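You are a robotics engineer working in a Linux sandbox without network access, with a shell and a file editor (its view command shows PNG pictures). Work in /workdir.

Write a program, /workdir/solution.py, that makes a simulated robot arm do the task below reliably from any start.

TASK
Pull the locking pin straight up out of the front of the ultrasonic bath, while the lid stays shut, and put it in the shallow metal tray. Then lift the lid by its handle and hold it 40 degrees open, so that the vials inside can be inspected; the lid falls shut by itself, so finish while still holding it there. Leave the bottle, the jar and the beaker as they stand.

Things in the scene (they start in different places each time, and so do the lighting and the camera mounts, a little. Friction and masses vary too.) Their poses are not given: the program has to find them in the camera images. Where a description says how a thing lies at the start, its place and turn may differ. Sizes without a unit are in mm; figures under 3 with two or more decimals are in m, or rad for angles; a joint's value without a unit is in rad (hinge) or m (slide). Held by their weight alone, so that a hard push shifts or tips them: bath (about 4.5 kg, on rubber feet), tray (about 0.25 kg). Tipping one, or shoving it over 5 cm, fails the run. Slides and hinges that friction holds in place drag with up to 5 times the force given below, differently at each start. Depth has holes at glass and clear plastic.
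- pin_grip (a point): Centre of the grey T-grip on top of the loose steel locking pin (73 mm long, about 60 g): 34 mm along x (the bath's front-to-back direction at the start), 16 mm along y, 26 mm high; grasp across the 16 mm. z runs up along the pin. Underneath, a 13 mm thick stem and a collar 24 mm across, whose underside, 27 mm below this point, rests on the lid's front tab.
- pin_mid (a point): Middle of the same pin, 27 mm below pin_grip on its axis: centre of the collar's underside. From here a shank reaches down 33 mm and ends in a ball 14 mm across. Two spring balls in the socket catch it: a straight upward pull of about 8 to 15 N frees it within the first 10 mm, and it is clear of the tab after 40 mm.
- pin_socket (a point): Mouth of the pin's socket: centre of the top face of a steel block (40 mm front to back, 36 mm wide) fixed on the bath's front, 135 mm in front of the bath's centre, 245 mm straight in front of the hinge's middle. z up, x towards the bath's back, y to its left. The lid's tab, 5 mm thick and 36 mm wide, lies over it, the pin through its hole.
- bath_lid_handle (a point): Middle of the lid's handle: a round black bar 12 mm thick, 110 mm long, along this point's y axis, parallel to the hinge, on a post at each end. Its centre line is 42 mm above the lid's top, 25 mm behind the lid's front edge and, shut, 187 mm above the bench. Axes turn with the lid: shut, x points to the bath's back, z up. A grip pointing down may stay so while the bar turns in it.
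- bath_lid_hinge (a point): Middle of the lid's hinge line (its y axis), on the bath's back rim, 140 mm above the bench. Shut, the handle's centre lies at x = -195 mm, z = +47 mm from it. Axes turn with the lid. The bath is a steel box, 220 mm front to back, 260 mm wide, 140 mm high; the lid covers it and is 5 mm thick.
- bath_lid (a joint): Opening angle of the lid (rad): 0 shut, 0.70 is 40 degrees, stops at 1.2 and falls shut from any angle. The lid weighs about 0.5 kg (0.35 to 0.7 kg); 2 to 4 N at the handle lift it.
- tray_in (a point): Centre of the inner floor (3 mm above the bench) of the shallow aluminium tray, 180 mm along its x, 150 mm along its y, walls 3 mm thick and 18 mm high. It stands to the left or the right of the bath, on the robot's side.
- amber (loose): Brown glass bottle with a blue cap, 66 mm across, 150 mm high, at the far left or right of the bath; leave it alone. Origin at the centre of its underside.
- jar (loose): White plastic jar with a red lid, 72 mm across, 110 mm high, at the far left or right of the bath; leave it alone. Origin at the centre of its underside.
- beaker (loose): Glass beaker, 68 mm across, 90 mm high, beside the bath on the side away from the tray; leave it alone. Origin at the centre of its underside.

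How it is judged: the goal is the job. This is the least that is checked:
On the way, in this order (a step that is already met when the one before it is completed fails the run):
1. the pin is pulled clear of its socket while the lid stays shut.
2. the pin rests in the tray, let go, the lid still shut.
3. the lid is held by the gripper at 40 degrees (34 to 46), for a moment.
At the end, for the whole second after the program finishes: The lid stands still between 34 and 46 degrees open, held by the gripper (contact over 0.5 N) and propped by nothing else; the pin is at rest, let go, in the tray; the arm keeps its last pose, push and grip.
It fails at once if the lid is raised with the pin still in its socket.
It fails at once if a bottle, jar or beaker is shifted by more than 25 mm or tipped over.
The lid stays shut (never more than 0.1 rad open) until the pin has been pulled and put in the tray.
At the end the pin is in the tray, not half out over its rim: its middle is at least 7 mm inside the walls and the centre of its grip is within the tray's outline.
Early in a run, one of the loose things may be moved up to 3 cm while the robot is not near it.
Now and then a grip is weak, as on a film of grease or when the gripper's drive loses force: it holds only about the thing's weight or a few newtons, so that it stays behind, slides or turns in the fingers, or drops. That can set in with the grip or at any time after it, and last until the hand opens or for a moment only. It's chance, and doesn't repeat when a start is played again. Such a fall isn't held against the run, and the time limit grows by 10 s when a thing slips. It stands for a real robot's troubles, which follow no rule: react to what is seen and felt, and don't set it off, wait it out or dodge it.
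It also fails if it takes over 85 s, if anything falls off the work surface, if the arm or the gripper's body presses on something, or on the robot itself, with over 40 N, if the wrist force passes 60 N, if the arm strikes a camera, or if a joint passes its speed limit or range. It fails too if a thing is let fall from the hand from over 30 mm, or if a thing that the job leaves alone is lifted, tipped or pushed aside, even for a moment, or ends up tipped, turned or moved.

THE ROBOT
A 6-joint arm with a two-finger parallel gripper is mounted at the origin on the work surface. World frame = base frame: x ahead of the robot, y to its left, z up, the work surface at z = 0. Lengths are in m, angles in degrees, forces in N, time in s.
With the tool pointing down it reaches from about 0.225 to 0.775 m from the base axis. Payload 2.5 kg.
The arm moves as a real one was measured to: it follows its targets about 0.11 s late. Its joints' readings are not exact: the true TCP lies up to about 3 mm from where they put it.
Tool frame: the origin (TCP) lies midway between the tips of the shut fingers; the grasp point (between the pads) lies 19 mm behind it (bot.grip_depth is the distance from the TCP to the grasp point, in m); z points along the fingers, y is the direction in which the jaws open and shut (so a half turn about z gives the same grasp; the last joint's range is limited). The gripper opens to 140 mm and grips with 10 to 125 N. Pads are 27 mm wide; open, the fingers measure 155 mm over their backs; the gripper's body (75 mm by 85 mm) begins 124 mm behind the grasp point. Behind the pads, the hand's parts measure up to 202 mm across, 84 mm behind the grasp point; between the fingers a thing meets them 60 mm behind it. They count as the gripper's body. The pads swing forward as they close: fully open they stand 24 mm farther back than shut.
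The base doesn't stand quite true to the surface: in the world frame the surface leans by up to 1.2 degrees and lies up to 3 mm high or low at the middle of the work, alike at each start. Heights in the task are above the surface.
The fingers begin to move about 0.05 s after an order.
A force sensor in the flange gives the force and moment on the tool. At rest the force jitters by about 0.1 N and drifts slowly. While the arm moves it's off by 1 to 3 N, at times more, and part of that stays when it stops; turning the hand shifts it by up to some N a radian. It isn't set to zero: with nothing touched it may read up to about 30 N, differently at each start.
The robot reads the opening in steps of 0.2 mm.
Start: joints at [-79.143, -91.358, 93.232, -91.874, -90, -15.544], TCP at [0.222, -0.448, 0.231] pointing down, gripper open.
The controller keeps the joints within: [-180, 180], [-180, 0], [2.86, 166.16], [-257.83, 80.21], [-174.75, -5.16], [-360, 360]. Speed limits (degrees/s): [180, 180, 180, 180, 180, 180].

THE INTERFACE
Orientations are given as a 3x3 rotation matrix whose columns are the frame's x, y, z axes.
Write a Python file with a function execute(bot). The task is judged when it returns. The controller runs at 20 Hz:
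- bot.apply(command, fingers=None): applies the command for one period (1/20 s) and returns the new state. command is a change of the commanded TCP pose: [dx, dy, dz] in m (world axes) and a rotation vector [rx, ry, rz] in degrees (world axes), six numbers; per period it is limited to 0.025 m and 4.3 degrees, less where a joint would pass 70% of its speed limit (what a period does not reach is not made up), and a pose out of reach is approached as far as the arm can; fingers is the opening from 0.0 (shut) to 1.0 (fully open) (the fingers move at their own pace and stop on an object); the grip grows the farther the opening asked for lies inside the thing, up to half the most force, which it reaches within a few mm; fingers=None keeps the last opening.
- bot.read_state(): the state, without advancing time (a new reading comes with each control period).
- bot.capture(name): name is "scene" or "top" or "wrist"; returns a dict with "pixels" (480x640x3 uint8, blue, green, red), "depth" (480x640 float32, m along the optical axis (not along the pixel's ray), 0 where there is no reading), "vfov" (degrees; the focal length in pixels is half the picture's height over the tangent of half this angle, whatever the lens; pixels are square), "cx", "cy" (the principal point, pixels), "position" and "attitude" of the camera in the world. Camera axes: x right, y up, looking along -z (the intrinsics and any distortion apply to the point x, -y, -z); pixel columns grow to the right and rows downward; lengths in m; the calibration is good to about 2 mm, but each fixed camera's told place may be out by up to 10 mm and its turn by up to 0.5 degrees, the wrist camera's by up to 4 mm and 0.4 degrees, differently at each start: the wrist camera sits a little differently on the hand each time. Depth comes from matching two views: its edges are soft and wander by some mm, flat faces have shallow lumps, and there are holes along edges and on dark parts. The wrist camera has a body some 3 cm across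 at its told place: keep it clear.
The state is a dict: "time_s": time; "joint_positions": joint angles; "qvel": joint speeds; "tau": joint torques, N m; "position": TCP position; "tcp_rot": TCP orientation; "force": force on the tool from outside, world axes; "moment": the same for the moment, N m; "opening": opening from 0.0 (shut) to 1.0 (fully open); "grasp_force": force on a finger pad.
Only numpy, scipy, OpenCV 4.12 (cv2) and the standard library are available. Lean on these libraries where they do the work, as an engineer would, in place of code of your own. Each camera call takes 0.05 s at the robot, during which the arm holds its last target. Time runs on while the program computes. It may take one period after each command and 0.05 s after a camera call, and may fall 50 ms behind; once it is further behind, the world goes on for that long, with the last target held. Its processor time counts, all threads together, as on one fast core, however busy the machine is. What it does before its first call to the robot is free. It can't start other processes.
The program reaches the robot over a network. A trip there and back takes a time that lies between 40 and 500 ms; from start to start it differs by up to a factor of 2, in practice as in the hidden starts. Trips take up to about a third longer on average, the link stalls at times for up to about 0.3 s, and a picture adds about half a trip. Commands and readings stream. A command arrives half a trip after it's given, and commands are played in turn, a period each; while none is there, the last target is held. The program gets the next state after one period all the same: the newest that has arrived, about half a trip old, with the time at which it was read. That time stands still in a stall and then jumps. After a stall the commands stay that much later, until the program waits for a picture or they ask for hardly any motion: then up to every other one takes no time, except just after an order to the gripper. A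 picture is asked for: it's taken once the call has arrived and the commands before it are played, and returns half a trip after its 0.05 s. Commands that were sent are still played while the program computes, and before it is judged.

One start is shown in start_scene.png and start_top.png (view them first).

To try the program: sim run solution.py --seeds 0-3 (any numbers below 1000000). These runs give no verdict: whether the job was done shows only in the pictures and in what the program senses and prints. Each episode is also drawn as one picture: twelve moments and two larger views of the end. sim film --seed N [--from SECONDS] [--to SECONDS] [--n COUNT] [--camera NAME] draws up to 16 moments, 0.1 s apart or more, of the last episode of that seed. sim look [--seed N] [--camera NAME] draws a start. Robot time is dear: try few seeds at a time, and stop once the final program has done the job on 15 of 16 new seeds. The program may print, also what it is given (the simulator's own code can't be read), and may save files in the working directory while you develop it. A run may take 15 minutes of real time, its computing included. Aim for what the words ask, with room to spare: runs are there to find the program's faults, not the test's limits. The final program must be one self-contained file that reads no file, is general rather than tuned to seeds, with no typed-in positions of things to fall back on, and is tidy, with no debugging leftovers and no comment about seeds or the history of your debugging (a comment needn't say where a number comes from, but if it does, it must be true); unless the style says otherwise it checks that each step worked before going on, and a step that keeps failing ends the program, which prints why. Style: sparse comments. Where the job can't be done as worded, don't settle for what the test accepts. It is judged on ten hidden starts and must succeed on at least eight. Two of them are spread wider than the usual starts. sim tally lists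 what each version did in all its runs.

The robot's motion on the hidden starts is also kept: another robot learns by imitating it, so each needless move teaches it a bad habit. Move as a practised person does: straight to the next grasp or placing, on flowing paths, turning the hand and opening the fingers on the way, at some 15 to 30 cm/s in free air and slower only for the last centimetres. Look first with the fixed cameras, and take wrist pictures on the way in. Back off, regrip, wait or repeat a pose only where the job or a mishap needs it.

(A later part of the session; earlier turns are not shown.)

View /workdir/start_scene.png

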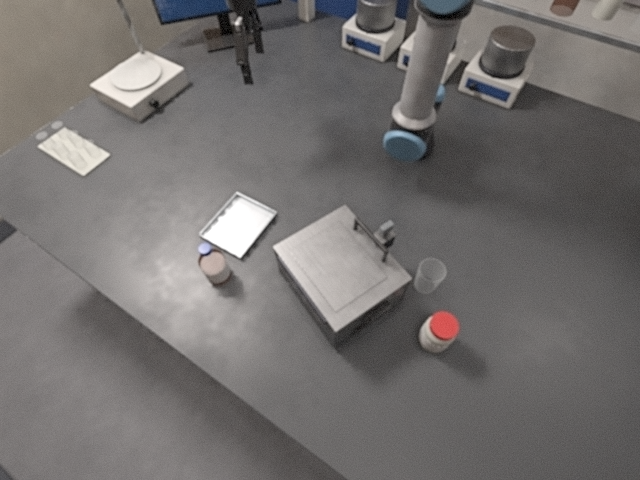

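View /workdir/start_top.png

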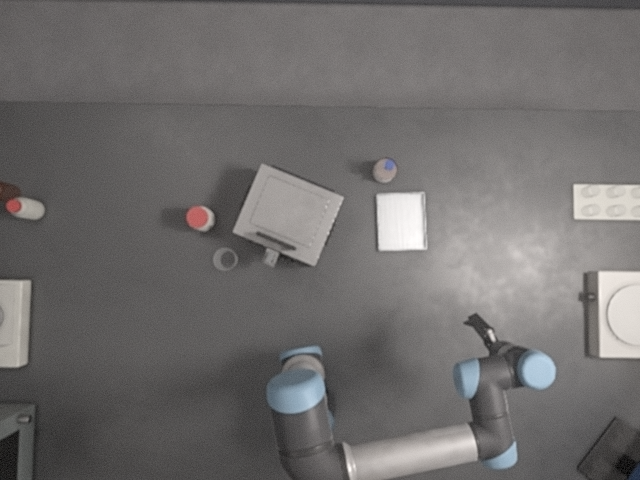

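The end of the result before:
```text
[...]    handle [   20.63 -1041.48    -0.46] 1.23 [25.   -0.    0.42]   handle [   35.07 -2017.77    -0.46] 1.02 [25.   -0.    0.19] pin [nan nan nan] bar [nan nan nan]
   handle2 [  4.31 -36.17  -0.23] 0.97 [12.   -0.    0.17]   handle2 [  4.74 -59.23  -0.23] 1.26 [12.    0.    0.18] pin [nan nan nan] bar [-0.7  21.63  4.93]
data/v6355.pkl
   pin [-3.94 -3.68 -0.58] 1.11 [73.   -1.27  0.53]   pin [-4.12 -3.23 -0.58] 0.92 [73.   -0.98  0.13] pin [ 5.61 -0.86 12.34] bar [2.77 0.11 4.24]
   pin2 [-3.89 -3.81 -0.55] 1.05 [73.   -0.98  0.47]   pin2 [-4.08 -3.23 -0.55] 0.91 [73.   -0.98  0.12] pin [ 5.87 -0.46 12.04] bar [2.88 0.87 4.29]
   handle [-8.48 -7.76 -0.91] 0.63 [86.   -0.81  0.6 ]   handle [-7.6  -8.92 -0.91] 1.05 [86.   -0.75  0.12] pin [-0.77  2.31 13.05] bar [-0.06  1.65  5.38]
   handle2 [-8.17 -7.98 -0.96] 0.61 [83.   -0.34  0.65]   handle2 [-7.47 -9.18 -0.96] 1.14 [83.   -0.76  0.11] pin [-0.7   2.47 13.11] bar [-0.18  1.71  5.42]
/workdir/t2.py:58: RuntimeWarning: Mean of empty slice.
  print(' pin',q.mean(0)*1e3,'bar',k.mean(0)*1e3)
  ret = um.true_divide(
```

```bash
cd /workdir; cat > solution.py <<'E'
"""Pull the bath's locking pin, lay it in the tray, then hold the lid 40 degrees open."""
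import itertools

import cv2
import numpy as np
from scipy import ndimage, optimize
from scipy.spatial import cKDTree
from scipy.spatial.transform import Rotation

cv2.setNumThreads(1)

DT = 0.05
UP = np.array([0.0, 0.0, 1.0])
MAX_GAP = 0.140
FAST, APPROACH, SLOW = 0.28, 0.16, 0.06
TRAVEL_HEIGHT = 0.24
ATTEMPTS = 4

# Bath frame: origin on the bench under the bath's centre, x to its back, z up.
LID_HALF = np.array([0.110, 0.130])
LID_TOP, LID_PANEL = 0.145, 0.002
HINGE = np.array([0.110, 0.0, 0.140])
HANDLE = np.array([-0.085, 0.0, 0.187])
PIN_GRIP = np.array([-0.135, 0.0, 0.172])
BATH_BOXES = [([0.0, 0.0, 0.07], [0.115, 0.135, 0.075]),
              ([-0.132, 0.0, 0.125], [0.024, 0.018, 0.02]),
              ([-0.085, 0.0, 0.165], [0.006, 0.061, 0.028])]
TRAY_HALF = np.array([0.090, 0.075])
TRAY_FLOOR = 0.003
GRIP_TO_BALL, BALL_RADIUS = 0.053, 0.007
PROP_HEIGHT = 0.155
LID_GOAL = 40.0

# The hand takes the pin leaning one way and lets go leaning the other, which lays the pin down.
LEAN = 30.0


class Failure(Exception):
    pass


# ---------------------------------------------------------------- geometry

def rot(axis, degrees):
    return Rotation.from_euler(axis, degrees, degrees=True).as_matrix()


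def wrap(degrees, period=360.0):
    return (degrees + period / 2) % period - period / 2


def hand_attitude(yaw, lean=0.0):
    """Hand pointing down with its camera side facing `yaw` and its body leaning that way by `lean`."""
    return rot("z", yaw) @ rot("y", lean) @ rot("x", 180)


def turn_between(a, b):
    return np.degrees(Rotation.from_matrix(a @ b.T).magnitude())


def in_box(points, centre, half):
    return np.all(np.abs(points - centre) < half, axis=-1)


class Frame:
    def __init__(self, origin, axes):
        self.origin, self.axes = np.asarray(origin, float), axes

    def world(self, points):
        return np.asarray(points) @ self.axes.T + self.origin

    def local(self, points):
        return (np.asarray(points) - self.origin) @ self.axes

    def moved(self, x=0.0, y=0.0, z=0.0, yaw=0.0):
        return Frame(self.world([x, y, z]), self.axes @ rot("z", yaw))


def plane_frame(slope_x, slope_y, height):
    return Frame([0, 0, height], Rotation.align_vectors([[-slope_x, -slope_y, 1.0]], [UP])[0].as_matrix())


def fit_plane(points):
    design = np.c_[points[:, :2], np.ones(len(points))]
    keep = np.ones(len(points), bool)
    for _ in range(4):
        plane = np.linalg.lstsq(design[keep], points[keep, 2], rcond=None)[0]
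        error = np.abs(points[:, 2] - design @ plane)
        keep = error <= 3.5 * np.median(error)
    return plane


def joint_angles(positions, attitudes):
    """Elbow-up inverse kinematics (UR5e link lengths) in degrees, the last joint up to its sign."""
    upper, fore = 0.425, 0.3922
    tool_x, tool_z = attitudes[:, :, 0], attitudes[:, :, 2]
    wrist = positions - 0.3434 * tool_z
    radius = np.maximum(np.hypot(wrist[:, 0], wrist[:, 1]), 0.134)
    q1 = np.arctan2(wrist[:, 1], wrist[:, 0]) - np.arcsin(0.1333 / radius)
    ahead = np.c_[np.cos(q1), np.sin(q1), 0 * q1]
    side = np.cross(UP, ahead)
    link = np.cross(tool_z, side)
    link /= np.linalg.norm(link, axis=1, keepdims=True)
    end = wrist - 0.0997 * link
    r, h = (end * ahead).sum(1), end[:, 2] - 0.1625
    q3 = np.arccos(np.clip((r ** 2 + h ** 2 - upper ** 2 - fore ** 2) / (2 * upper * fore), -1, 1))
    q2 = -np.arctan2(h, r) - np.arctan2(fore * np.sin(q3), upper + fore * np.cos(q3))
    q4 = -np.pi / 2 - np.arctan2(link[:, 2], (link * ahead).sum(1)) - q2 - q3
    q5 = -np.arccos((tool_z * side).sum(1))
    q6 = np.unwrap(np.arctan2((tool_x * np.cross(tool_z, link)).sum(1), (tool_x * link).sum(1)))
    return np.degrees(np.c_[q1, q2, q3, q4, q5, q6])


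def hand_spheres(gap):
    """Centres (tool frame) and radii of spheres that cover the hand and its camera."""
    half = gap / 2
    side = [(0.007, half + 0.004, -0.008, 0.007), (-0.007, half + 0.004, -0.008, 0.007),
            (0, half + 0.004, -0.03, 0.014), (0, half + 0.01, -0.065, 0.019),
            (0, 0.6 * half + 0.04, -0.095, 0.02), (0, 0.3 * half + 0.04, -0.135, 0.02)]
    spheres = side + [(x, -y, z, r) for x, y, z, r in side]
    spheres += [(0, 0, -0.17, 0.048), (0, 0, -0.23, 0.048), (0.07, -0.014, -0.225, 0.025), (0, 0, -0.33, 0.075)]
    return np.array(spheres)[:, :3], np.array(spheres)[:, 3]


# ---------------------------------------------------------------- vision

class View:
    def __init__(self, shot, shift=0.0):
        self.pixels, self.depth = shot["pixels"], shot["depth"]
        self.focal = self.depth.shape[0] / 2 / np.tan(np.radians(shot["vfov"]) / 2)
        self.centre = np.array([shot["cx"], shot["cy"]])
        self.camera = Frame(shot["position"] + shift, shot["attitude"] * [1, -1, -1])
        self.hand = None

    def cloud(self, step=1):
        v, u = np.nonzero(self.depth[::step, ::step] > 0)
        u, v = u * step, v * step
        rays = np.c_[(u - self.centre[0]) / self.focal, (v - self.centre[1]) / self.focal, np.ones(len(u))]
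        return self.camera.world(rays * self.depth[v, u, None])

    def heights(self, frame):
        """Each pixel's z in the frame, NaN where there is no depth."""
        a, b, c = frame.axes[:, 2] @ self.camera.axes
        v, u = np.ogrid[:self.depth.shape[0], :self.depth.shape[1]]
        slope = (a * (u - self.centre[0]) + b * (v - self.centre[1])) / self.focal + c
        return np.where(self.depth > 0, slope * self.depth + frame.local(self.camera.origin)[2], np.nan)

    def project(self, points):
        local = self.camera.local(points)
        return np.float32(local[..., :2] / local[..., 2:] * self.focal + self.centre)

    def rectify(self, image, frame, half, cell):
        """The image laid on the frame's xy plane: columns along x, rows along y, the origin in the middle."""
        count = np.round(np.asarray(half) / cell).astype(int)
        corners = np.array([[-1, -1], [1, -1], [1, 1], [-1, 1]]) * count
        seen = self.project(frame.world(np.c_[corners * cell, np.zeros(4)]))
        warp = cv2.getPerspectiveTransform(np.float32(corners + count), seen)
        return cv2.warpPerspective(np.float32(image), warp, tuple(2 * count + 1),
                                   flags=cv2.INTER_LINEAR | cv2.WARP_INVERSE_MAP)

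    def bench_plane(self):
        points = self.cloud(6)
        return fit_plane(points[in_box(points, [0.42, 0, 0], [0.33, 0.7, 0.04])])


def occupancy(points, half, cell):
    """Cells that hold a point, laid out like View.rectify."""
    count = np.round(np.asarray(half) / cell).astype(int)
    index = np.round(points[:, :2] / cell).astype(int) + count
    index = index[np.all((index >= 0) & (index <= 2 * count), axis=1)]
    grid = np.zeros(2 * count[::-1] + 1, np.uint8)
    grid[index[:, 1], index[:, 0]] = 1
    return grid


def disc(diameter):
    return cv2.getStructuringElement(cv2.MORPH_ELLIPSE, (diameter, diameter))


def best_match(image, cell, yaws, scorer, allowed):
    """Turn a rectified image to each yaw and score it; returns the best (score, x, y, yaw)."""
    size = image.shape[::-1]
    middle = (np.array(size) - 1) / 2
    results = []
    for yaw in yaws:
        turn = cv2.getRotationMatrix2D(tuple(middle), float(yaw), 1.0)
        score = scorer(cv2.warpAffine(image, turn, size))
        score[cv2.warpAffine(np.uint8(allowed), turn, size, flags=cv2.INTER_NEAREST) == 0] = -np.inf
        _, peak, _, place = cv2.minMaxLoc(score)
        results.append((peak, *(rot("z", yaw)[:2, :2] @ (place - middle) * cell), yaw))
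    return max(results)


def tray_sides(across_x, across_y, cell):
    """Mean of the images along the tray's -x, +x, -y and +y side, for each position of its centre."""
    a, b = np.round((TRAY_HALF - 0.001) / cell).astype(int)
    across_x, across_y = cv2.blur(across_x, (1, 2 * b - 3)), cv2.blur(across_y, (2 * a - 3, 1))
    return np.roll(across_x, a, 1), np.roll(across_x, -a, 1), np.roll(across_y, b, 0), np.roll(across_y, -b, 0)


def jaw_offset(view, hand, gap):
    """How far to the side of the tool axis the wrist camera sees the middle between the pads."""
    points = hand.local(view.cloud())
    faces = [points[in_box(points, [0, side * gap / 2, -0.049], [0.009, 0.008, 0.015]), 1] for side in (-1, 1)]
    return np.mean([np.median(face) for face in faces]) if min(map(len, faces)) > 50 else 0.0


def find_bath(view, bench):
    """Rough x, y and yaw of the bath from a fixed camera, or None."""
    cell, half = 0.005, np.array([1.0, 0.6])
    points = bench.local(view.cloud())
    points = points[(points[:, 2] > LID_TOP - 0.025) & (points[:, 2] < 0.22) & (points[:, 0] > 0.15)]
    mask = cv2.morphologyEx(occupancy(points, half, cell), cv2.MORPH_CLOSE, disc(3))
    mask = cv2.morphologyEx(np.uint8(ndimage.binary_fill_holes(mask)), cv2.MORPH_OPEN, disc(19))
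    outlines, _ = cv2.findContours(mask, cv2.RETR_EXTERNAL, cv2.CHAIN_APPROX_NONE)
    misfit = [abs(cv2.contourArea(outline) * cell ** 2 / (4 * LID_HALF.prod()) - 1) for outline in outlines]
    if not misfit or min(misfit) > 0.3:
        return None
    outline = outlines[np.argmin(misfit)][:, 0] * cell - half
    centre, _, angle = cv2.minAreaRect(np.float32(outline))

    def handle_and_pin(yaw):
        local = Frame([*centre, 0], rot("z", yaw)).local(points)
        return (in_box(local, HANDLE, [0.02, 0.06, 0.027]).sum()
                + in_box(local, PIN_GRIP - [0.01, 0, 0], [0.02, 0.025, 0.04]).sum())

    def distance(pose):
        local = (outline - pose[:2]) @ rot("z", pose[2])[:2, :2]
        return (np.abs(local) - LID_HALF).max(axis=1) - pose[3]

    yaw = wrap(max(angle + 90.0 * np.arange(4), key=handle_and_pin))
    return optimize.least_squares(distance, [*centre, yaw, 0], loss="soft_l1", f_scale=0.003,
                                  x_scale=[1, 1, 500, 1]).x[:3]


def find_tray(view, bench):
    """Score, x, y and yaw of the brightest tray-sized rectangle that lies flat on the bench."""
    cell, half, ahead = 0.005, (0.62, 0.72), 0.42
    area = bench.moved(ahead, 0, 0.012)
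    picture = view.rectify(cv2.cvtColor(view.pixels, cv2.COLOR_BGR2GRAY), area, half, cell)
    flat = view.rectify(np.abs(view.heights(bench)) < 0.035, area, half, cell)
    allowed = cv2.blur(flat, (25, 25)) > 0.6
    allowed[:22] = allowed[-22:] = allowed[:, :60] = allowed[:, -50:] = False

    def bright_inside(image):
        steps = [np.clip(np.roll(image, -2, axis) - np.roll(image, 2, axis), -0.4, 0.4) for axis in (1, 0)]
        near, far, right, left = tray_sides(*steps, cell)
        return (near - far + right - left) / 1.6

    picture = cv2.GaussianBlur(np.log(picture + 10), (0, 0), 1.0)
    score, x, y, yaw = best_match(picture, cell, range(-90, 90, 5), bright_inside, allowed)
    return score, x + ahead, y, yaw


def find_props(view, bench, bath):
    """Points (x, y) covered by the things to leave alone; glass shows as holes in the depth."""
    cell, half = 0.005, np.array([0.9, 0.7])
    heights = view.heights(bench)
    glass = cv2.morphologyEx(np.uint8(np.isnan(heights)), cv2.MORPH_OPEN, disc(3)) > 0
    glass &= cv2.dilate(np.uint8(heights > 0.21), disc(15)) == 0
    mask = view.rectify(glass | ((heights > 0.05) & (heights < 0.18)), bench.moved(z=0.09), half, cell)
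    return beside_bath(np.argwhere(mask > 0.7)[:, ::-1] * cell - half, bath)


def beside_bath(spots, bath):
    local = bath.local(np.c_[spots, np.zeros(len(spots))])[:, :2]
    return spots[~in_box(local, 0, LID_HALF + 0.03) & ~in_box(local, PIN_GRIP[:2], 0.05)]


def refine_bath(view, bath):
    """Fit the shut lid's front and side edges in a wrist picture; None if they are not all seen."""
    points = view.cloud(4)
    for reach in (0.045, 0.010):
        local = bath.local(points)
        top = local[in_box(local, LID_TOP * UP, [0.09, 0.11, 0.02]), 2]
        if len(top) < 300:
            return None
        bath = bath.moved(z=np.median(top) - LID_TOP - LID_PANEL)
        heights = view.heights(bath) - LID_TOP
        inside = np.float32(np.abs(heights) < 0.01) - np.float32(heights < -0.01)
        rows, offsets = [], []
        for normal in np.array([[-1.0, 0, 0], [0, 1, 0], [0, -1, 0]]):
            along = np.linspace(-0.85, 0.85, 60)[:, None] * np.cross(UP, normal)
            edge = (normal + along) * [*LID_HALF, 0] + LID_TOP * UP
            edge = edge[np.abs(edge[:, 1]) > 0.04]
            probes = bath.world(edge[:, None] + np.linspace(-reach, reach, 61)[:, None] * normal)
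            profile = cv2.remap(inside, view.project(probes), None, cv2.INTER_LINEAR)
            clean = (profile[:, 0] > 0.9) & (profile[:, -1] < -0.9) & ((np.abs(profile) < 0.5).mean(1) < 0.35)
            if clean.sum() < 3:
                return None
            rows += [[*normal[:2], np.cross(point, normal)[2], 1] for point in edge[clean]]
            offsets += list(profile[clean].mean(1) * reach)
        rows, offsets = np.array(rows), np.array(offsets)
        x, y, yaw, _ = optimize.least_squares(lambda w: rows @ w - offsets, np.zeros(4), lambda w: rows,
                                              loss="soft_l1", f_scale=0.001).x
        bath = bath.moved(x, y, 0, np.degrees(yaw))
    return bath


def pin_in_socket(view, bath):
    """Centre of the T-grip (bath frame) if the pin stands in its socket, else None."""
    points = bath.local(view.cloud(2))
    grip = points[in_box(points, PIN_GRIP + [0, 0, 0.025], [0.02, 0.014, 0.022]), 2]
    return None if len(grip) < 50 else np.array([*PIN_GRIP[:2], np.percentile(grip, 70) - 0.013])


def refine_handle(view, bath):
    """Shift the bath so that its handle lies on the bar seen in a wrist picture; None without a bar."""
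    points = view.cloud()
    for reach in (0.02, 0.012):
        local = bath.local(points) - HANDLE
        bar = local[in_box(local, [0, 0, 0.002], [reach, 0.045, 0.012])]
        if len(bar) < 400:
            return None
        bath = bath.moved(x=np.median(bar[:, 0]), z=np.percentile(bar[:, 2], 75) - 0.006)
    return bath


def refine_tray(view, tray):
    """Fit the tray's rim and floor in a wrist picture; None if the rim is not seen."""
    cell, half = 0.002, (0.16, 0.16)
    points = tray.local(view.cloud(4))
    floor = points[in_box(points, 0, [0.06, 0.05, 0.025]), 2]
    if len(floor) < 100:
        return None
    tray = tray.moved(z=np.median(floor) - TRAY_FLOOR)
    heights = view.heights(tray)
    rim = view.rectify((heights > 0.008) & (heights < 0.024), tray.moved(z=0.014), half, cell)
    allowed = np.pad(np.ones((61, 61)), 50)
    score, x, y, yaw = best_match(cv2.GaussianBlur(rim, (0, 0), 1.0), cell, range(-10, 11, 2),
                                  lambda image: sum(tray_sides(image, image, cell)) / 4, allowed)
    return tray.moved(x, y, 0, yaw) if score > 0.25 else None


def ball_in_hand(view):
    """Centre of the held pin's ball in the tool frame, or None if the fingers hide it."""
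    points = view.hand.local(view.cloud())
    points = points[in_box(points, [0, 0, 0.03], [0.075, 0.012, 0.045])]
    reach = np.linalg.norm(points - [0, 0, -0.01], axis=1)
    points, reach = points[reach < 0.078], reach[reach < 0.078]
    if (reach > 0.04).sum() < 60:
        return None
    far = np.percentile(reach[reach > 0.04], 97)
    ball = np.median(points[(reach > far - 0.012) & (reach < far)], axis=0) - view.hand.local(view.camera.origin)
    ball *= 1 + 0.8 * BALL_RADIUS / np.linalg.norm(ball)
    return (ball + view.hand.local(view.camera.origin)) * [1, 0, 1]


def find_lying_pin(view, bath, tray):
    """Frame under the T-grip of a pin lying on the bench, tray or lid, x towards its ball; or None."""
    cell, half = 0.002, np.array([0.4, 0.4])
    cloud = view.cloud()
    cloud = cloud[view.hand.local(cloud)[:, 2] > 0.01]
    x, y, _ = bath.local(view.hand.origin)
    area = bath.moved(x, y)
    local, in_tray = bath.local(cloud), tray.local(cloud)
    points = area.local(cloud)
    low = np.abs(points[:, 2]) < 0.02
    if low.sum() < 1000:
        return None
    plane = fit_plane(points[low][::20])
    on_lid = in_box(local[:, :2], 0, LID_HALF + 0.004) & (local[:, 2] > LID_TOP - 0.01)
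    ground = np.where(on_lid, LID_TOP + LID_PANEL, points[:, :2] @ plane[:2] + plane[2])
    from_rim = (np.abs(in_tray[:, :2]) - TRAY_HALF).max(axis=1)
    ground += TRAY_FLOOR * (from_rim < 0)
    height = points[:, 2] - ground
    fixture = (np.abs(from_rim) < 0.012) & (height < 0.016) | in_box(local, HANDLE, [0.011, 0.066, 0.05])
    raised = occupancy(points[(height > 0.006) & (height < 0.04) & ~fixture], half, cell)
    tall = occupancy(points[(height > 0.045) & (height < 0.09) & ~on_lid], half, cell)
    bare = occupancy(points[height < 0.004], half, cell)
    raised &= 1 - cv2.dilate(cv2.morphologyEx(tall, cv2.MORPH_CLOSE, disc(5)), disc(7))
    evidence = np.float32(raised) - np.float32(bare > raised)

    along, across = np.meshgrid(np.arange(-35, 36) * cell, np.abs(np.arange(-14, 15)) * cell)
    shape = (np.abs(along) <= 0.013) & (across <= 0.016) | (along > 0) & (along <= 0.06) & (across <= 0.006)
    shape |= (np.abs(along - 0.024) <= 0.003) & (across <= 0.011)
    surround = (cv2.dilate(np.uint8(shape), disc(9)) > cv2.dilate(np.uint8(shape), disc(3)))
    template = np.float32(shape / shape.sum() - 0.6 * surround / surround.sum()) / 1.6

    density = cv2.blur(np.float32(raised), (11, 11))
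    matches = []
    for _ in range(3):
        _, peak, _, place = cv2.minMaxLoc(density)
        if peak < 0.3:
            break
        cv2.circle(density, place, 25, 0, cv2.FILLED)
        window = cv2.getRectSubPix(evidence, (111, 111), place)
        score, dx, dy, yaw = best_match(window, cell, range(0, 360, 6),
                                        lambda image: cv2.filter2D(image, -1, template), np.pad(np.ones((41, 41)), 35))
        matches.append((score, *(np.array(place) * cell - half + [dx, dy]), yaw))
    if not matches or max(matches)[0] < 0.45:
        return None
    _, x, y, yaw = max(matches)
    under = in_box(points[:, :2], [x, y], 0.012) & (height > 0.006) & (height < 0.04)
    return area.moved(x, y, np.median(ground[under]), yaw) if under.any() else None


def lid_angle(view, bath):
    """Opening angle in degrees from the part of the lid between hinge and handle, or None."""
    points = bath.local(view.cloud(3)) - HINGE
    reach = np.hypot(points[:, 0], points[:, 2])
    lid = (np.abs(points[:, 1] - 0) < 0.12) & (reach > 0.06) & (reach < 0.17) & (points[:, 2] > -0.01) & (points[:, 0] < 0)
    if lid.sum() < 200:
        return None
    angles = np.arctan2(points[lid, 2], -points[lid, 0]) - (LID_TOP + LID_PANEL - HINGE[2]) / reach[lid]
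    return np.degrees(np.median(angles))


# ---------------------------------------------------------------- motion

class Arm:
    ACCELERATION, TURN_RATE, JOINT_RATE = 0.7, 70.0, 100.0

    def __init__(self, bot):
        self.bot = bot
        self.state = bot.read_state()
        self.adopt_pose()
        self.zero_force()

    def adopt_pose(self):
        self.position, self.attitude = self.state["position"].copy(), self.state["tcp_rot"].copy()

    def zero_force(self):
        self.bias = self.state["force"].copy()

    @property
    def force(self):
        return self.state["force"] - self.bias

    @property
    def gap(self):
        return self.state["opening"] * MAX_GAP

    def pushed(self, limit):
        return np.linalg.norm(self.force) > limit

    def step(self, position=None, attitude=None, gap=None):
        position = self.position if position is None else position
        attitude = self.attitude if attitude is None else attitude
        turn = Rotation.from_matrix(attitude @ self.attitude.T).as_rotvec(degrees=True)
        self.state = self.bot.apply([*(position - self.position), *turn], None if gap is None else gap / MAX_GAP)
        self.position, self.attitude = position, attitude

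    def wait_for(self, condition, seconds):
        for _ in range(round(seconds / DT)):
            if condition():
                return True
            self.step()
        return condition()

    def wait(self, seconds):
        self.wait_for(lambda: False, seconds)

    def arrive(self):
        """Wait for the arm to reach its target, and make up what the controller left out."""
        target = self.position, self.attitude
        if not self.wait_for(lambda: np.linalg.norm(self.state["position"] - self.position) < 0.001, 1.2):
            if not self.pushed(8):
                self.adopt_pose()
                self.move([(*target, SLOW)])
                self.wait(0.5)

    def plan(self, legs, blend):
        """Poses, one per period, along legs of (position, attitude, speed) with rounded corners."""
        corners = np.array([self.position] + [leg[0] for leg in legs])
        attitudes = Rotation.from_matrix([self.attitude] + [leg[1] for leg in legs])
        speeds = np.array([leg[2] for leg in legs])
        turns = np.degrees((attitudes[1:] * attitudes[:-1].inv()).magnitude())
        lengths = np.maximum(np.linalg.norm(np.diff(corners, axis=0), axis=1), turns / self.TURN_RATE * speeds) + 1e-5
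        knots = np.r_[0, np.cumsum(lengths)]
        s = np.linspace(0, knots[-1], int(knots[-1] / 0.0005) + 3)
        poses = np.c_[corners, attitudes.as_quat()]
        for k in range(1, len(poses)):
            poses[k, 3:] *= np.copysign(1, poses[k, 3:] @ poses[k - 1, 3:])
        path = np.stack([np.interp(s, knots, column) for column in poses.T], axis=1)
        slopes = np.diff(poses, axis=0) / lengths[:, None]
        for k in range(1, len(legs)):
            radius = min(blend, 0.9 * lengths[k - 1], 0.9 * lengths[k])
            inside = np.maximum(radius - np.abs(s - knots[k]), 0)
            path += np.outer(inside ** 2 / (4 * radius), slopes[k] - slopes[k - 1])

        ds = s[1]
        bend = np.linalg.norm(np.gradient(np.gradient(path[:, :3], ds, axis=0), ds, axis=0), axis=1)
        joints = joint_angles(path[:, :3], Rotation.from_quat(path[:, 3:]).as_matrix())
        squared = np.min([speeds[np.clip(np.searchsorted(knots, s) - 1, 0, len(legs) - 1)] ** 2,
                          1.5 * self.ACCELERATION / (bend + 1e-6),
                          (self.JOINT_RATE / (np.abs(np.gradient(joints, ds, axis=0)).max(axis=1) + 1e-6)) ** 2], axis=0)
        squared[[0, -1]] = 0
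        gain = 2 * self.ACCELERATION * s
        squared = np.minimum.accumulate(squared - gain) + gain
        squared = np.minimum.accumulate((squared + gain)[::-1])[::-1] - gain
        speed = np.sqrt(np.maximum(squared, 0))
        times = np.r_[0, np.cumsum(2 * ds / (speed[1:] + speed[:-1]))]
        ticks = np.linspace(0, times[-1], int(times[-1] / DT) + 2)[1:]
        path = np.stack([np.interp(ticks, times, column) for column in path.T], axis=1)
        return zip(path[:, :3], Rotation.from_quat(path[:, 3:]).as_matrix())

    def move(self, legs, gap=None, stop=None, blend=0.09):
        """Follow the legs, setting the fingers on the way; False if `stop` cut the move short."""
        for position, attitude in self.plan(legs, blend):
            self.step(position, attitude, gap)
            gap = None
            if stop and stop():
                return False
        return True

    def grip(self, gap):
        """Close towards `gap`; True once the fingers have come to rest on something."""
        self.step(gap=gap)
        gaps = []

        def holding():
            gaps.append(self.gap)
            return self.state["grasp_force"] > 5 and len(gaps) > 2 and abs(gaps[-1] - gaps[-3]) < 0.0005

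        return self.wait_for(holding, 1.5)

    def open(self, gap):
        self.step(gap=gap)
        self.wait_for(lambda: self.gap > gap - 0.004, 1.5)

    def relax(self, direction):
        """Give way along a direction until the thing in the fingers is no longer pushed that way."""
        for _ in range(40):
            push = self.force @ direction
            if abs(push) < 4:
                return
            self.step(self.position + direction * np.clip(push * 1e-5, -2e-4, 2e-4))


# ---------------------------------------------------------------- the job

class Job:
    def __init__(self, bot):
        self.bot, self.arm = bot, Arm(bot)

    def survey(self):
        hand = Frame(self.arm.position, self.arm.attitude)
        wrist = View(self.bot.capture("wrist"))
        self.camera_shift = np.array([0, -jaw_offset(wrist, hand, self.arm.gap), 0])
        self.hand_on_camera = Frame(wrist.camera.local(hand.origin - hand.axes @ self.camera_shift),
                                    wrist.camera.axes.T @ hand.axes)
        for _ in range(ATTEMPTS):
            views = [View(self.bot.capture(name)) for name in ("top", "scene")]
            planes = [view.bench_plane() for view in views]
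            benches = [plane_frame(*plane) for plane in planes]
            baths = [bath for bath in map(find_bath, views, benches) if bath is not None]
            score, *tray = find_tray(views[0], benches[0])
            if score < 0.6:
                score, *tray = max((score, *tray), find_tray(views[1], benches[1]))
            if baths and score > 0.35:
                break
        else:
            raise Failure("the fixed cameras do not show the " + ("tray" if baths else "bath"))
        own = wrist.bench_plane()
        slopes = np.mean([planes[0], planes[1], own, own], axis=0)[:2]
        bench = plane_frame(*slopes, own[2] + (own[:2] - slopes) @ hand.origin[:2])
        x, y, yaw = np.mean([bath for bath in baths if abs(bath[2] - baths[0][2]) < 15], axis=0)
        self.bath = bench.moved(x, y, 0, yaw)
        self.tray = bench.moved(tray[0], tray[1], 0, tray[2])
        self.props = find_props(views[0], benches[0], self.bath)

    def look(self):
        shot = self.bot.capture("wrist")
        hand_axes = shot["attitude"] * [1, -1, -1] @ self.hand_on_camera.axes
        view = View(shot, hand_axes @ self.camera_shift)
        view.hand = Frame(view.camera.world(self.hand_on_camera.origin), hand_axes)
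        return view

    def note_props(self, view):
        points = view.cloud(4)
        height = self.tray.local(points)[:, 2]
        points = points[(height > 0.045) & (height < PROP_HEIGHT) & (view.hand.local(points)[:, 2] > -0.01)
                        & (np.linalg.norm(points - view.hand.origin, axis=1) > 0.08)]
        self.props = np.r_[self.props, beside_bath(points[:, :2], self.bath)]

    def choose(self, options, gap):
        """The best of (cost, position, attitude, ...) options, given the room around the hand and the arm's reach."""
        costs, positions, attitudes = (np.array([option[k] for option in options]) for k in range(3))
        centres, radii = hand_spheres(gap)
        centres = positions[:, None] + np.einsum("nij,kj->nki", attitudes, centres)
        local = self.bath.local(centres)
        room = [np.linalg.norm(np.maximum(np.abs(local - middle) - half, 0), axis=-1) for middle, half in BATH_BOXES]
        if len(self.props):
            room.append(np.maximum(cKDTree(self.props).query(centres[..., :2])[0], local[..., 2] - PROP_HEIGHT))
        room = (np.min(room, axis=0) - radii).min(axis=1)
        elbow = joint_angles(positions, attitudes)[:, 2]
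        costs = (costs + 100 * np.maximum(0.035 - room, 0) + 500 * np.maximum(0.008 - room, 0)
                 + 0.2 * np.maximum(np.abs(elbow - 85) - 57, 0))
        return options[costs.argmin()], room[costs.argmin()]

    def route(self, position, attitude):
        """Legs from here to a pose, over whatever stands between."""
        start, held = self.arm.position, self.arm.attitude
        if np.linalg.norm((position - start)[:2]) < 0.06:
            return [(position, attitude, FAST)]
        legs = [(np.r_[start[:2], TRAVEL_HEIGHT], held, FAST)] if start[2] < TRAVEL_HEIGHT - 0.03 else []
        if position[2] < TRAVEL_HEIGHT - 0.03:
            legs.append((np.r_[position[:2], TRAVEL_HEIGHT], attitude, FAST))
        return legs + [(position, attitude, FAST)]

    def travel(self, position, attitude, gap=None):
        self.arm.zero_force()
        if not self.arm.move(self.route(position, attitude), gap, lambda: self.arm.pushed(25)):
            raise Failure("the arm ran into something")

    def reach(self, position, attitude, gap=None):
        """Move in along the fingers; on a bump, back out again and return False."""
        arm = self.arm
        start = arm.position, arm.attitude
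        arm.zero_force()
        legs = [(position - 0.022 * attitude[:, 2], attitude, APPROACH), (position, attitude, SLOW)]
        if arm.move(legs, gap, lambda: arm.pushed(10)):
            arm.arrive()
            if not arm.pushed(10):
                arm.zero_force()
                return True
        arm.move([(*start, APPROACH)])
        return False

    def pin_lost(self):
        return self.arm.gap < 0.008

    # ---- pin

    def look_at_socket(self):
        for _ in range(ATTEMPTS):
            attitude = self.bath.axes @ hand_attitude(0, LEAN)
            self.travel(self.bath.world(PIN_GRIP) - 0.08 * attitude[:, 2], attitude, 0.045)
            view = self.look()
            bath = refine_bath(view, self.bath)
            if bath is not None:
                self.bath = bath
                return pin_in_socket(view, bath)
            self.find_bath_again(view)
        raise Failure("the wrist camera does not show the lid's edges")

    def find_bath_again(self, view):
        points = self.bath.local(view.cloud(2))
        bar = points[in_box(points, HANDLE, [0.035, 0.12, 0.012])]
        if len(bar) > 100:
            x, y, _ = np.median(bar, axis=0) - HANDLE
            self.bath = self.bath.moved(x, y)

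    def grip_pin(self, grip):
        """Take the standing pin; returns the legs that draw it out and its ball in the tool frame."""
        arm, up = self.arm, self.bath.axes[:, 2]
        attitude = self.bath.axes @ hand_attitude(0, LEAN)
        position = self.bath.world(grip) + 0.010 * attitude[:, 2]
        if not self.reach(position, attitude, 0.036):
            return None
        if not arm.grip(0.0) or not 0.011 < arm.gap < 0.021:
            arm.open(0.045)
            return None
        arm.relax(attitude[:, 1])
        legs = [(arm.position + rise * up, attitude, speed) for rise, speed in ((0.012, 0.04), (0.052, 0.12), (0.095, FAST))]
        return legs, Frame(position, attitude).local(self.bath.world(grip - GRIP_TO_BALL * UP))

    def grip_lying_pin(self, pin):
        """Take a fallen pin across its T-grip or end to end, whichever there is room for."""
        arm, options = self.arm, []
        for yaw, lean in itertools.product((0, 90, 180, 270), (0, -20, 20, -35, 35)):
            attitude = pin.axes @ hand_attitude(yaw, lean)
            lengthwise = yaw % 180 != 0
            position = pin.world([0.0235 * lengthwise, 0, 0.004 + 0.0135 * abs(np.sin(np.radians(lean)))])
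            cost = 1.5 * lengthwise + abs(lean) / 30 + turn_between(attitude, arm.attitude) / 150
            options.append((cost, position, attitude, 0.095 if lengthwise else 0.056))
        choices = [self.choose([option for option in options if option[3] == gap], gap) for gap in (0.056, 0.095)]
        (_, position, attitude, gap), room = choices[0] if choices[0][1] > 0.008 else max(choices, key=lambda c: c[1])
        if room < -0.004:
            raise Failure("the pin has fallen where the hand cannot reach it")
        self.travel(position - 0.09 * attitude[:, 2], attitude, gap)
        if not self.reach(position, attitude):
            return None
        if not arm.grip(0.0) or self.pin_lost():
            arm.open(gap)
            return None
        top = np.r_[(position - 0.05 * attitude[:, 2])[:2], max(TRAVEL_HEIGHT, position[2] + 0.07)]
        held = Frame(position, attitude)
        return [(position - 0.03 * attitude[:, 2], attitude, APPROACH), (top, attitude, FAST)], \
            Frame(held.local(pin.world([0.0235, 0, 0])), attitude.T @ pin.axes)

    def laying_pose(self, ball):
        """Hand pose that sets the ball on the tray's floor with the pin slanting over the tray's middle."""
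        options = []
        for yaw, lean, x, y in itertools.product(range(-90, 91, 15), (LEAN, LEAN - 10), (0, 0.015), (0, -0.018, 0.018)):
            attitude = self.tray.axes @ hand_attitude(yaw, -lean)
            to_ball = attitude @ ball
            position = self.tray.world([x, y, TRAY_FLOOR + BALL_RADIUS + 0.001]) - to_ball * [0.55, 0.55, 1]
            position[2] = max(position[2], self.tray.origin[2] + 0.018)
            cost = (turn_between(attitude, self.arm.attitude) / 30 + abs(yaw) / 150 + (LEAN - lean) / 7
                    + 20 * np.hypot(x, y))
            options.append((cost, position, attitude))
        return self.choose(options, 0.036)[0][1:3]

    def setting_pose(self, pin):
        """Hand pose that sets a pin, held lying at frame `pin` in the hand, flat in the tray's middle."""
        options = []
        for yaw in range(0, 360, 15):
            attitude = self.tray.axes @ rot("z", yaw) @ pin.axes.T
            position = self.tray.world([0, 0, TRAY_FLOOR + 0.003]) - attitude @ pin.origin
            options.append((turn_between(attitude, self.arm.attitude) / 60, position, attitude))
        return self.choose(options, self.arm.gap + 0.02)[0][1:3]

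    def carry_to_tray(self, lift, held):
        """Lift the gripped pin, take it over and let it go; True if it is then seen in the tray."""
        arm = self.arm
        standing = not isinstance(held, Frame)
        pose = self.laying_pose if standing else self.setting_pose
        position, attitude = pose(held)
        legs = lift + [(np.r_[position[:2], TRAVEL_HEIGHT], attitude, FAST), (position + 0.085 * UP, attitude, FAST)]
        if not arm.move(legs, stop=lambda: self.pin_lost() or arm.pushed(35)):
            if not self.pin_lost():
                raise Failure("the pin is stuck")
            return False

        view = self.look()
        self.tray = refine_tray(view, self.tray) or self.tray
        self.note_props(view)
        creep = 0.015
        if standing:
            ball = ball_in_hand(view)
            if ball is None:
                held, creep = [0, 0, -0.01] - GRIP_TO_BALL * UP @ attitude, 0.035
            elif np.linalg.norm(ball - held) > 0.006:
                held, creep = ball, 0.025
        position, attitude = pose(held)
        arm.zero_force()
        legs = [(position + creep * UP, attitude, APPROACH), (position, attitude, SLOW * 0.015 / creep)]
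        arm.move(legs, stop=lambda: self.pin_lost() or arm.pushed(6))
        if self.pin_lost():
            return False
        arm.wait(0.1)
        arm.open(arm.gap + 0.02)
        return self.seen_in_tray(self.look())

    def seen_in_tray(self, view):
        points = view.cloud()
        points = points[np.abs(view.hand.local(points)[:, 1]) < self.arm.gap / 2 - 0.005]
        return in_box(self.tray.local(points), [0, 0, 0.022], [*(TRAY_HALF - 0.012), 0.013]).sum() > 150

    def search_for_pin(self, spot):
        """Look down on the place where the pin was lost, then around it."""
        self.arm.open(0.045)
        yaw = np.degrees(np.arctan2(self.arm.attitude[1, 0], self.arm.attitude[0, 0]))
        attitude = hand_attitude(yaw)
        for place in (spot, self.tray.origin, self.bath.world([-0.24, 0, 0]), self.bath.origin):
            self.travel(np.r_[place[:2], TRAVEL_HEIGHT + 0.02], attitude, 0.1)
            self.arm.wait(0.3)
            view = self.look()
            if np.linalg.norm((place - self.tray.origin)[:2]) < 0.15:
                self.tray = refine_tray(view, self.tray) or self.tray
            self.note_props(view)
            pin = find_lying_pin(view, self.bath, self.tray)
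            if pin is not None:
                return pin
        raise Failure("the pin was dropped and is nowhere to be seen")

    def move_pin_to_tray(self):
        arm, at_socket = self.arm, True
        for _ in range(ATTEMPTS + 1):
            standing = self.look_at_socket() if at_socket else None
            at_socket = standing is not None
            if at_socket:
                hold = self.grip_pin(standing)
            else:
                pin = self.search_for_pin(arm.state["position"])
                ends = self.tray.local(pin.world([[0, 0, 0], [GRIP_TO_BALL, 0, 0]]))
                if in_box(ends, 0, [*(TRAY_HALF - 0.008), 0.02]).all():
                    return
                hold = self.grip_lying_pin(pin)
            if hold and self.carry_to_tray(*hold):
                return
            print("the pin did not get to the tray; looking for it again")
            at_socket = at_socket and np.linalg.norm(self.bath.local(arm.state["position"])[:2] - PIN_GRIP[:2]) < 0.03
        raise Failure("the pin could not be moved to the tray")

    # ---- lid

    def grip_handle(self):
        arm = self.arm
        attitude = min((self.bath.axes @ hand_attitude(yaw) for yaw in (-90, 90)),
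                       key=lambda option: turn_between(option, arm.attitude))
        self.travel(self.bath.world(HANDLE + 0.06 * UP), attitude)
        bath = refine_handle(self.look(), self.bath)
        if bath is None:
            return False
        self.bath = bath
        if not self.reach(bath.world(HANDLE - 0.019 * UP), attitude, 0.032):
            return False
        if not arm.grip(0.009) or arm.gap > 0.017:
            return False
        arm.relax(attitude[:, 1])
        return True

    def swing_lid(self, start, end):
        """Carry the handle round the hinge, giving way along the radius; False if it slips out."""
        arm, spoke = self.arm, HANDLE - HINGE
        count = round((0.6 + abs(end - start) / 40) / DT)
        angles = start + (end - start) * (1 - np.cos(np.linspace(0, np.pi, count + 1))) / 2
        spokes = np.array([self.bath.axes @ rot("y", angle) @ spoke for angle in angles])
        for before, after in zip(spokes, spokes[1:]):
            outward = after / np.linalg.norm(after)
            push = arm.force @ outward
            give = np.clip((push - np.clip(push, -6, 6)) * 1e-5, -3e-4, 3e-4)
            arm.step(arm.position + after - before + give * outward)
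            if not self.handle_held() or arm.pushed(35):
                return False
        return True

    def handle_held(self):
        return self.arm.gap > 0.010

    def lift_lid(self):
        angle = 0.0
        for _ in range(3):
            if not self.swing_lid(angle, LID_GOAL):
                return False
            self.arm.wait(0.3)
            angle = lid_angle(self.look(), self.bath)
            self.arm.step()
            if angle is None or angle < 15 or not self.handle_held():
                return False
            if abs(angle - LID_GOAL) < 3:
                print(f"lid held at {angle:.1f} degrees")
                return True
        return False

    def hold_lid_open(self):
        for _ in range(ATTEMPTS):
            if self.grip_handle() and self.lift_lid():
                return
            print("the lid is not held open; taking the handle again")
            self.arm.open(0.04)
        raise Failure("the lid could not be held open")


def execute(bot):
    job = Job(bot)
    try:
        job.survey()
        job.move_pin_to_tray()
        job.hold_lid_open()
    except Failure as reason:
        print("giving up:", reason)
E
cat > wrap.py <<'E'

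import pickle, os, time as _time
np.set_printoptions(precision=3, suppress=True, linewidth=160)
_exec = execute
class Spy:
    def __init__(s, bot): s.b=bot; s.log=[]; s.shots=[]; s.ev=[]; s.grip_depth=bot.grip_depth; s.t=0; s.hook=None; s.f=None
    def read_state(s): return s.b.read_state()
    def apply(s, c, f=None):
        if f is not None: s.f=f
        if s.hook: f=s.hook(s,f)
        st=s.b.apply(c,f); s.t=st['time_s']; s.st=st; s.log.append((np.array(c),f,st,s.job.arm.position.copy())); return st
    def capture(s,n):
        c=s.b.capture(n); s.shots.append((n,s.t,c,dict(getattr(s.job,'__dict__',{}),bot=None,arm=None))); return c
def _trace(name):
    fn=globals()[name]
    def w(*a,**k):
        t=_time.process_time(); r=fn(*a,**k)
        show=(r.origin,round(np.degrees(np.arctan2(r.axes[1,0],r.axes[0,0])),1)) if isinstance(r,Frame) else r
        print(f'{SPY.t:5.2f} {name} {show} cpu {_time.process_time()-t:.2f}'); return r
    globals()[name]=w
for _n in ('refine_bath','pin_in_socket','refine_tray','ball_in_hand','find_lying_pin','refine_handle','lid_angle'): _trace(_n)
def _tm(name):
    fn=getattr(Job,name)
    def w(self,*a,**k):
        r=fn(self,*a,**k); SPY.ev.append((name,len(SPY.log)))
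        if name not in('grip_pin','grip_lying_pin'): print(f'{SPY.t:5.2f} {name}',r if name!='choose' else (r[0][1],round(r[1],3)),f'gap {self.arm.gap*1e3:.1f} gf {self.arm.state["grasp_force"]:.0f} F',self.arm.force.round(1))
        else: print(f'{SPY.t:5.2f} {name}',r is not None,f'gap {self.arm.gap*1e3:.1f} gf {self.arm.state["grasp_force"]:.0f} F',self.arm.force.round(1))
        return r
    setattr(Job,name,w)
for _n in('grip_pin','grip_lying_pin','choose','seen_in_tray','grip_handle','swing_lid'): _tm(_n)
_init=Job.__init__
def _i(self,bot): bot.job=self; _init(self,bot)
Job.__init__=_i
HOOK=None
def execute(bot):
    global SPY
    SPY=Spy(bot); SPY.hook=HOOK
    try: _exec(SPY)
    finally:
        key='%d'%(SPY.shots[1][2]['position'][0]*1e5)
        shots=[(n,t,c,{k:((v.origin,v.axes) if isinstance(v,Frame) else v) for k,v in j.items()}) for n,t,c,j in SPY.shots]
        pickle.dump((SPY.log,shots,SPY.ev),open(f'/workdir/data/r{key}.pkl','wb')); print('saved',key)
E
cat > t3.py <<'E'
from solution import *
import pickle,glob,time
np.set_printoptions(precision=4,suppress=True,linewidth=160)
class B:
    def __init__(s,d):s.d=d;s.w='wrist'
    def read_state(s):return s.d['s']
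    def capture(s,n):return s.d[s.w if n=='wrist' else n]
for f in sorted(glob.glob('data/[cv]*')):
    d=pickle.load(open(f,'rb'));b=B(d);j=Job(b);t=time.time();j.survey();print(f,time.time()-t,j.bath.origin,j.tray.origin,len(j.props))
    if 'pin' in d:
        b.w='pin2';v=j.look();print(v.hand.origin-d['pin2s']['position'],joint_angles(d['pin2s']['position'][None],d['pin2s']['tcp_rot'][None]),d['pin2s']['joint_positions'])
        j.bath=refine_bath(v,j.bath);print(j.bath.origin,pin_in_socket(v,j.bath))
        b.w='handle2';v=j.look();print(refine_handle(v,j.bath).origin,lid_angle(v,j.bath))
        b.w='trayv2';v=j.look();print(refine_tray(v,j.tray).origin,ball_in_hand(v),find_lying_pin(v,j.bath,j.tray));j.note_props(v)
        t=time.time();print(j.laying_pose(np.array([.0265,0,.036]))[0],time.time()-t)
E
python3 t3.py
```

```text
data/c0_1325.pkl 0.12449812889099121 [ 0.559  -0.0375  0.0013] [ 0.49   -0.405  -0.0013] 470
data/c1_1323.pkl 0.11474394798278809 [0.6355 0.0475 0.0045] [0.35   0.36   0.0047] 511
data/c2_1327.pkl 0.10906648635864258 [0.6064 0.0338 0.0024] [ 0.5652 -0.2336  0.0002] 484
data/c3_1324.pkl 0.10997724533081055 [ 0.6254  0.1079 -0.0011] [ 0.46    0.41   -0.0002] 383
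data/c4_1879.pkl 0.10394048690795898 [ 0.6139  0.0245 -0.0007] [ 0.3887 -0.2432 -0.0037] 460
data/c5_1882.pkl 0.10759186744689941 [ 0.5983 -0.0269  0.0027] [ 0.4122 -0.4273 -0.0019] 435
data/v5584.pkl 0.10052275657653809 [ 0.559  -0.0375  0.0013] [ 0.49   -0.405  -0.0013] 470
[-0.  0.  0.] [[-17.6486 -71.4583  67.7042 -57.031  -91.7834  -4.4097]] [-17.7126 -71.4556  67.6913 -57.0226 -91.8147  -4.4656]
[ 0.5571 -0.0314  0.0006] [-0.135   0.      0.1726]
[ 0.5567 -0.0313  0.0019] 0.6028979277391467
[ 0.512 -0.401 -0.002] None None
[ 0.4897 -0.3646  0.0279] 0.010698318481445312
data/v6058.pkl 0.09531426429748535 [0.6064 0.0338 0.0024] [ 0.5652 -0.2336  0.0002] 484
[-0.  0. -0.] [[-10.5125 -64.0716  57.6997 -54.1189 -86.8925   4.8668]] [-10.5752 -64.0665  57.6806 -54.1019 -86.9234   4.8122]
[0.601  0.0301 0.0026] [-0.135   0.      0.1715]
[0.602  0.0298 0.0019] -0.22987969499089703
[ 0.5717 -0.2281 -0.0014] None None
[ 0.5801 -0.2326  0.0362] 0.010849237442016602
data/v6245.pkl 0.09827136993408203 [ 0.6254  0.1079 -0.0011] [ 0.46    0.41   -0.0002] 383
[ 0.  0. -0.] [[ -3.0292 -59.5929  50.9814 -51.9294 -88.3017   2.1315]] [ -3.0885 -59.5858  50.9577 -51.9114 -88.3308   2.0798]
[ 0.6282  0.1078 -0.0015] [-0.135   0.      0.1718]
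[ 0.6274  0.1078 -0.0007] 0.4081233132197279
[0.482  0.394  0.0011] None None
[0.4748 0.4504 0.0293] 0.011516571044921875
data/v6355.pkl 0.10627150535583496 [0.6355 0.0475 0.0045] [0.35   0.36   0.0047] 511
[ 0. -0.  0.] [[  -4.4868  -60.0417   51.8868  -56.1601 -104.6736  -27.9183]] [  -4.5351  -60.0402   51.8777  -56.1638 -104.6945  -27.9633]
[0.6344 0.0422 0.0032] [-0.135  0.     0.172]
[0.6336 0.0417 0.0033] -0.1494556556070158
[0.384  0.334  0.0024] None <solution.Frame object at 0x7fbd0c129c10>
[0.3648 0.4003 0.0343] 0.010778427124023438
```

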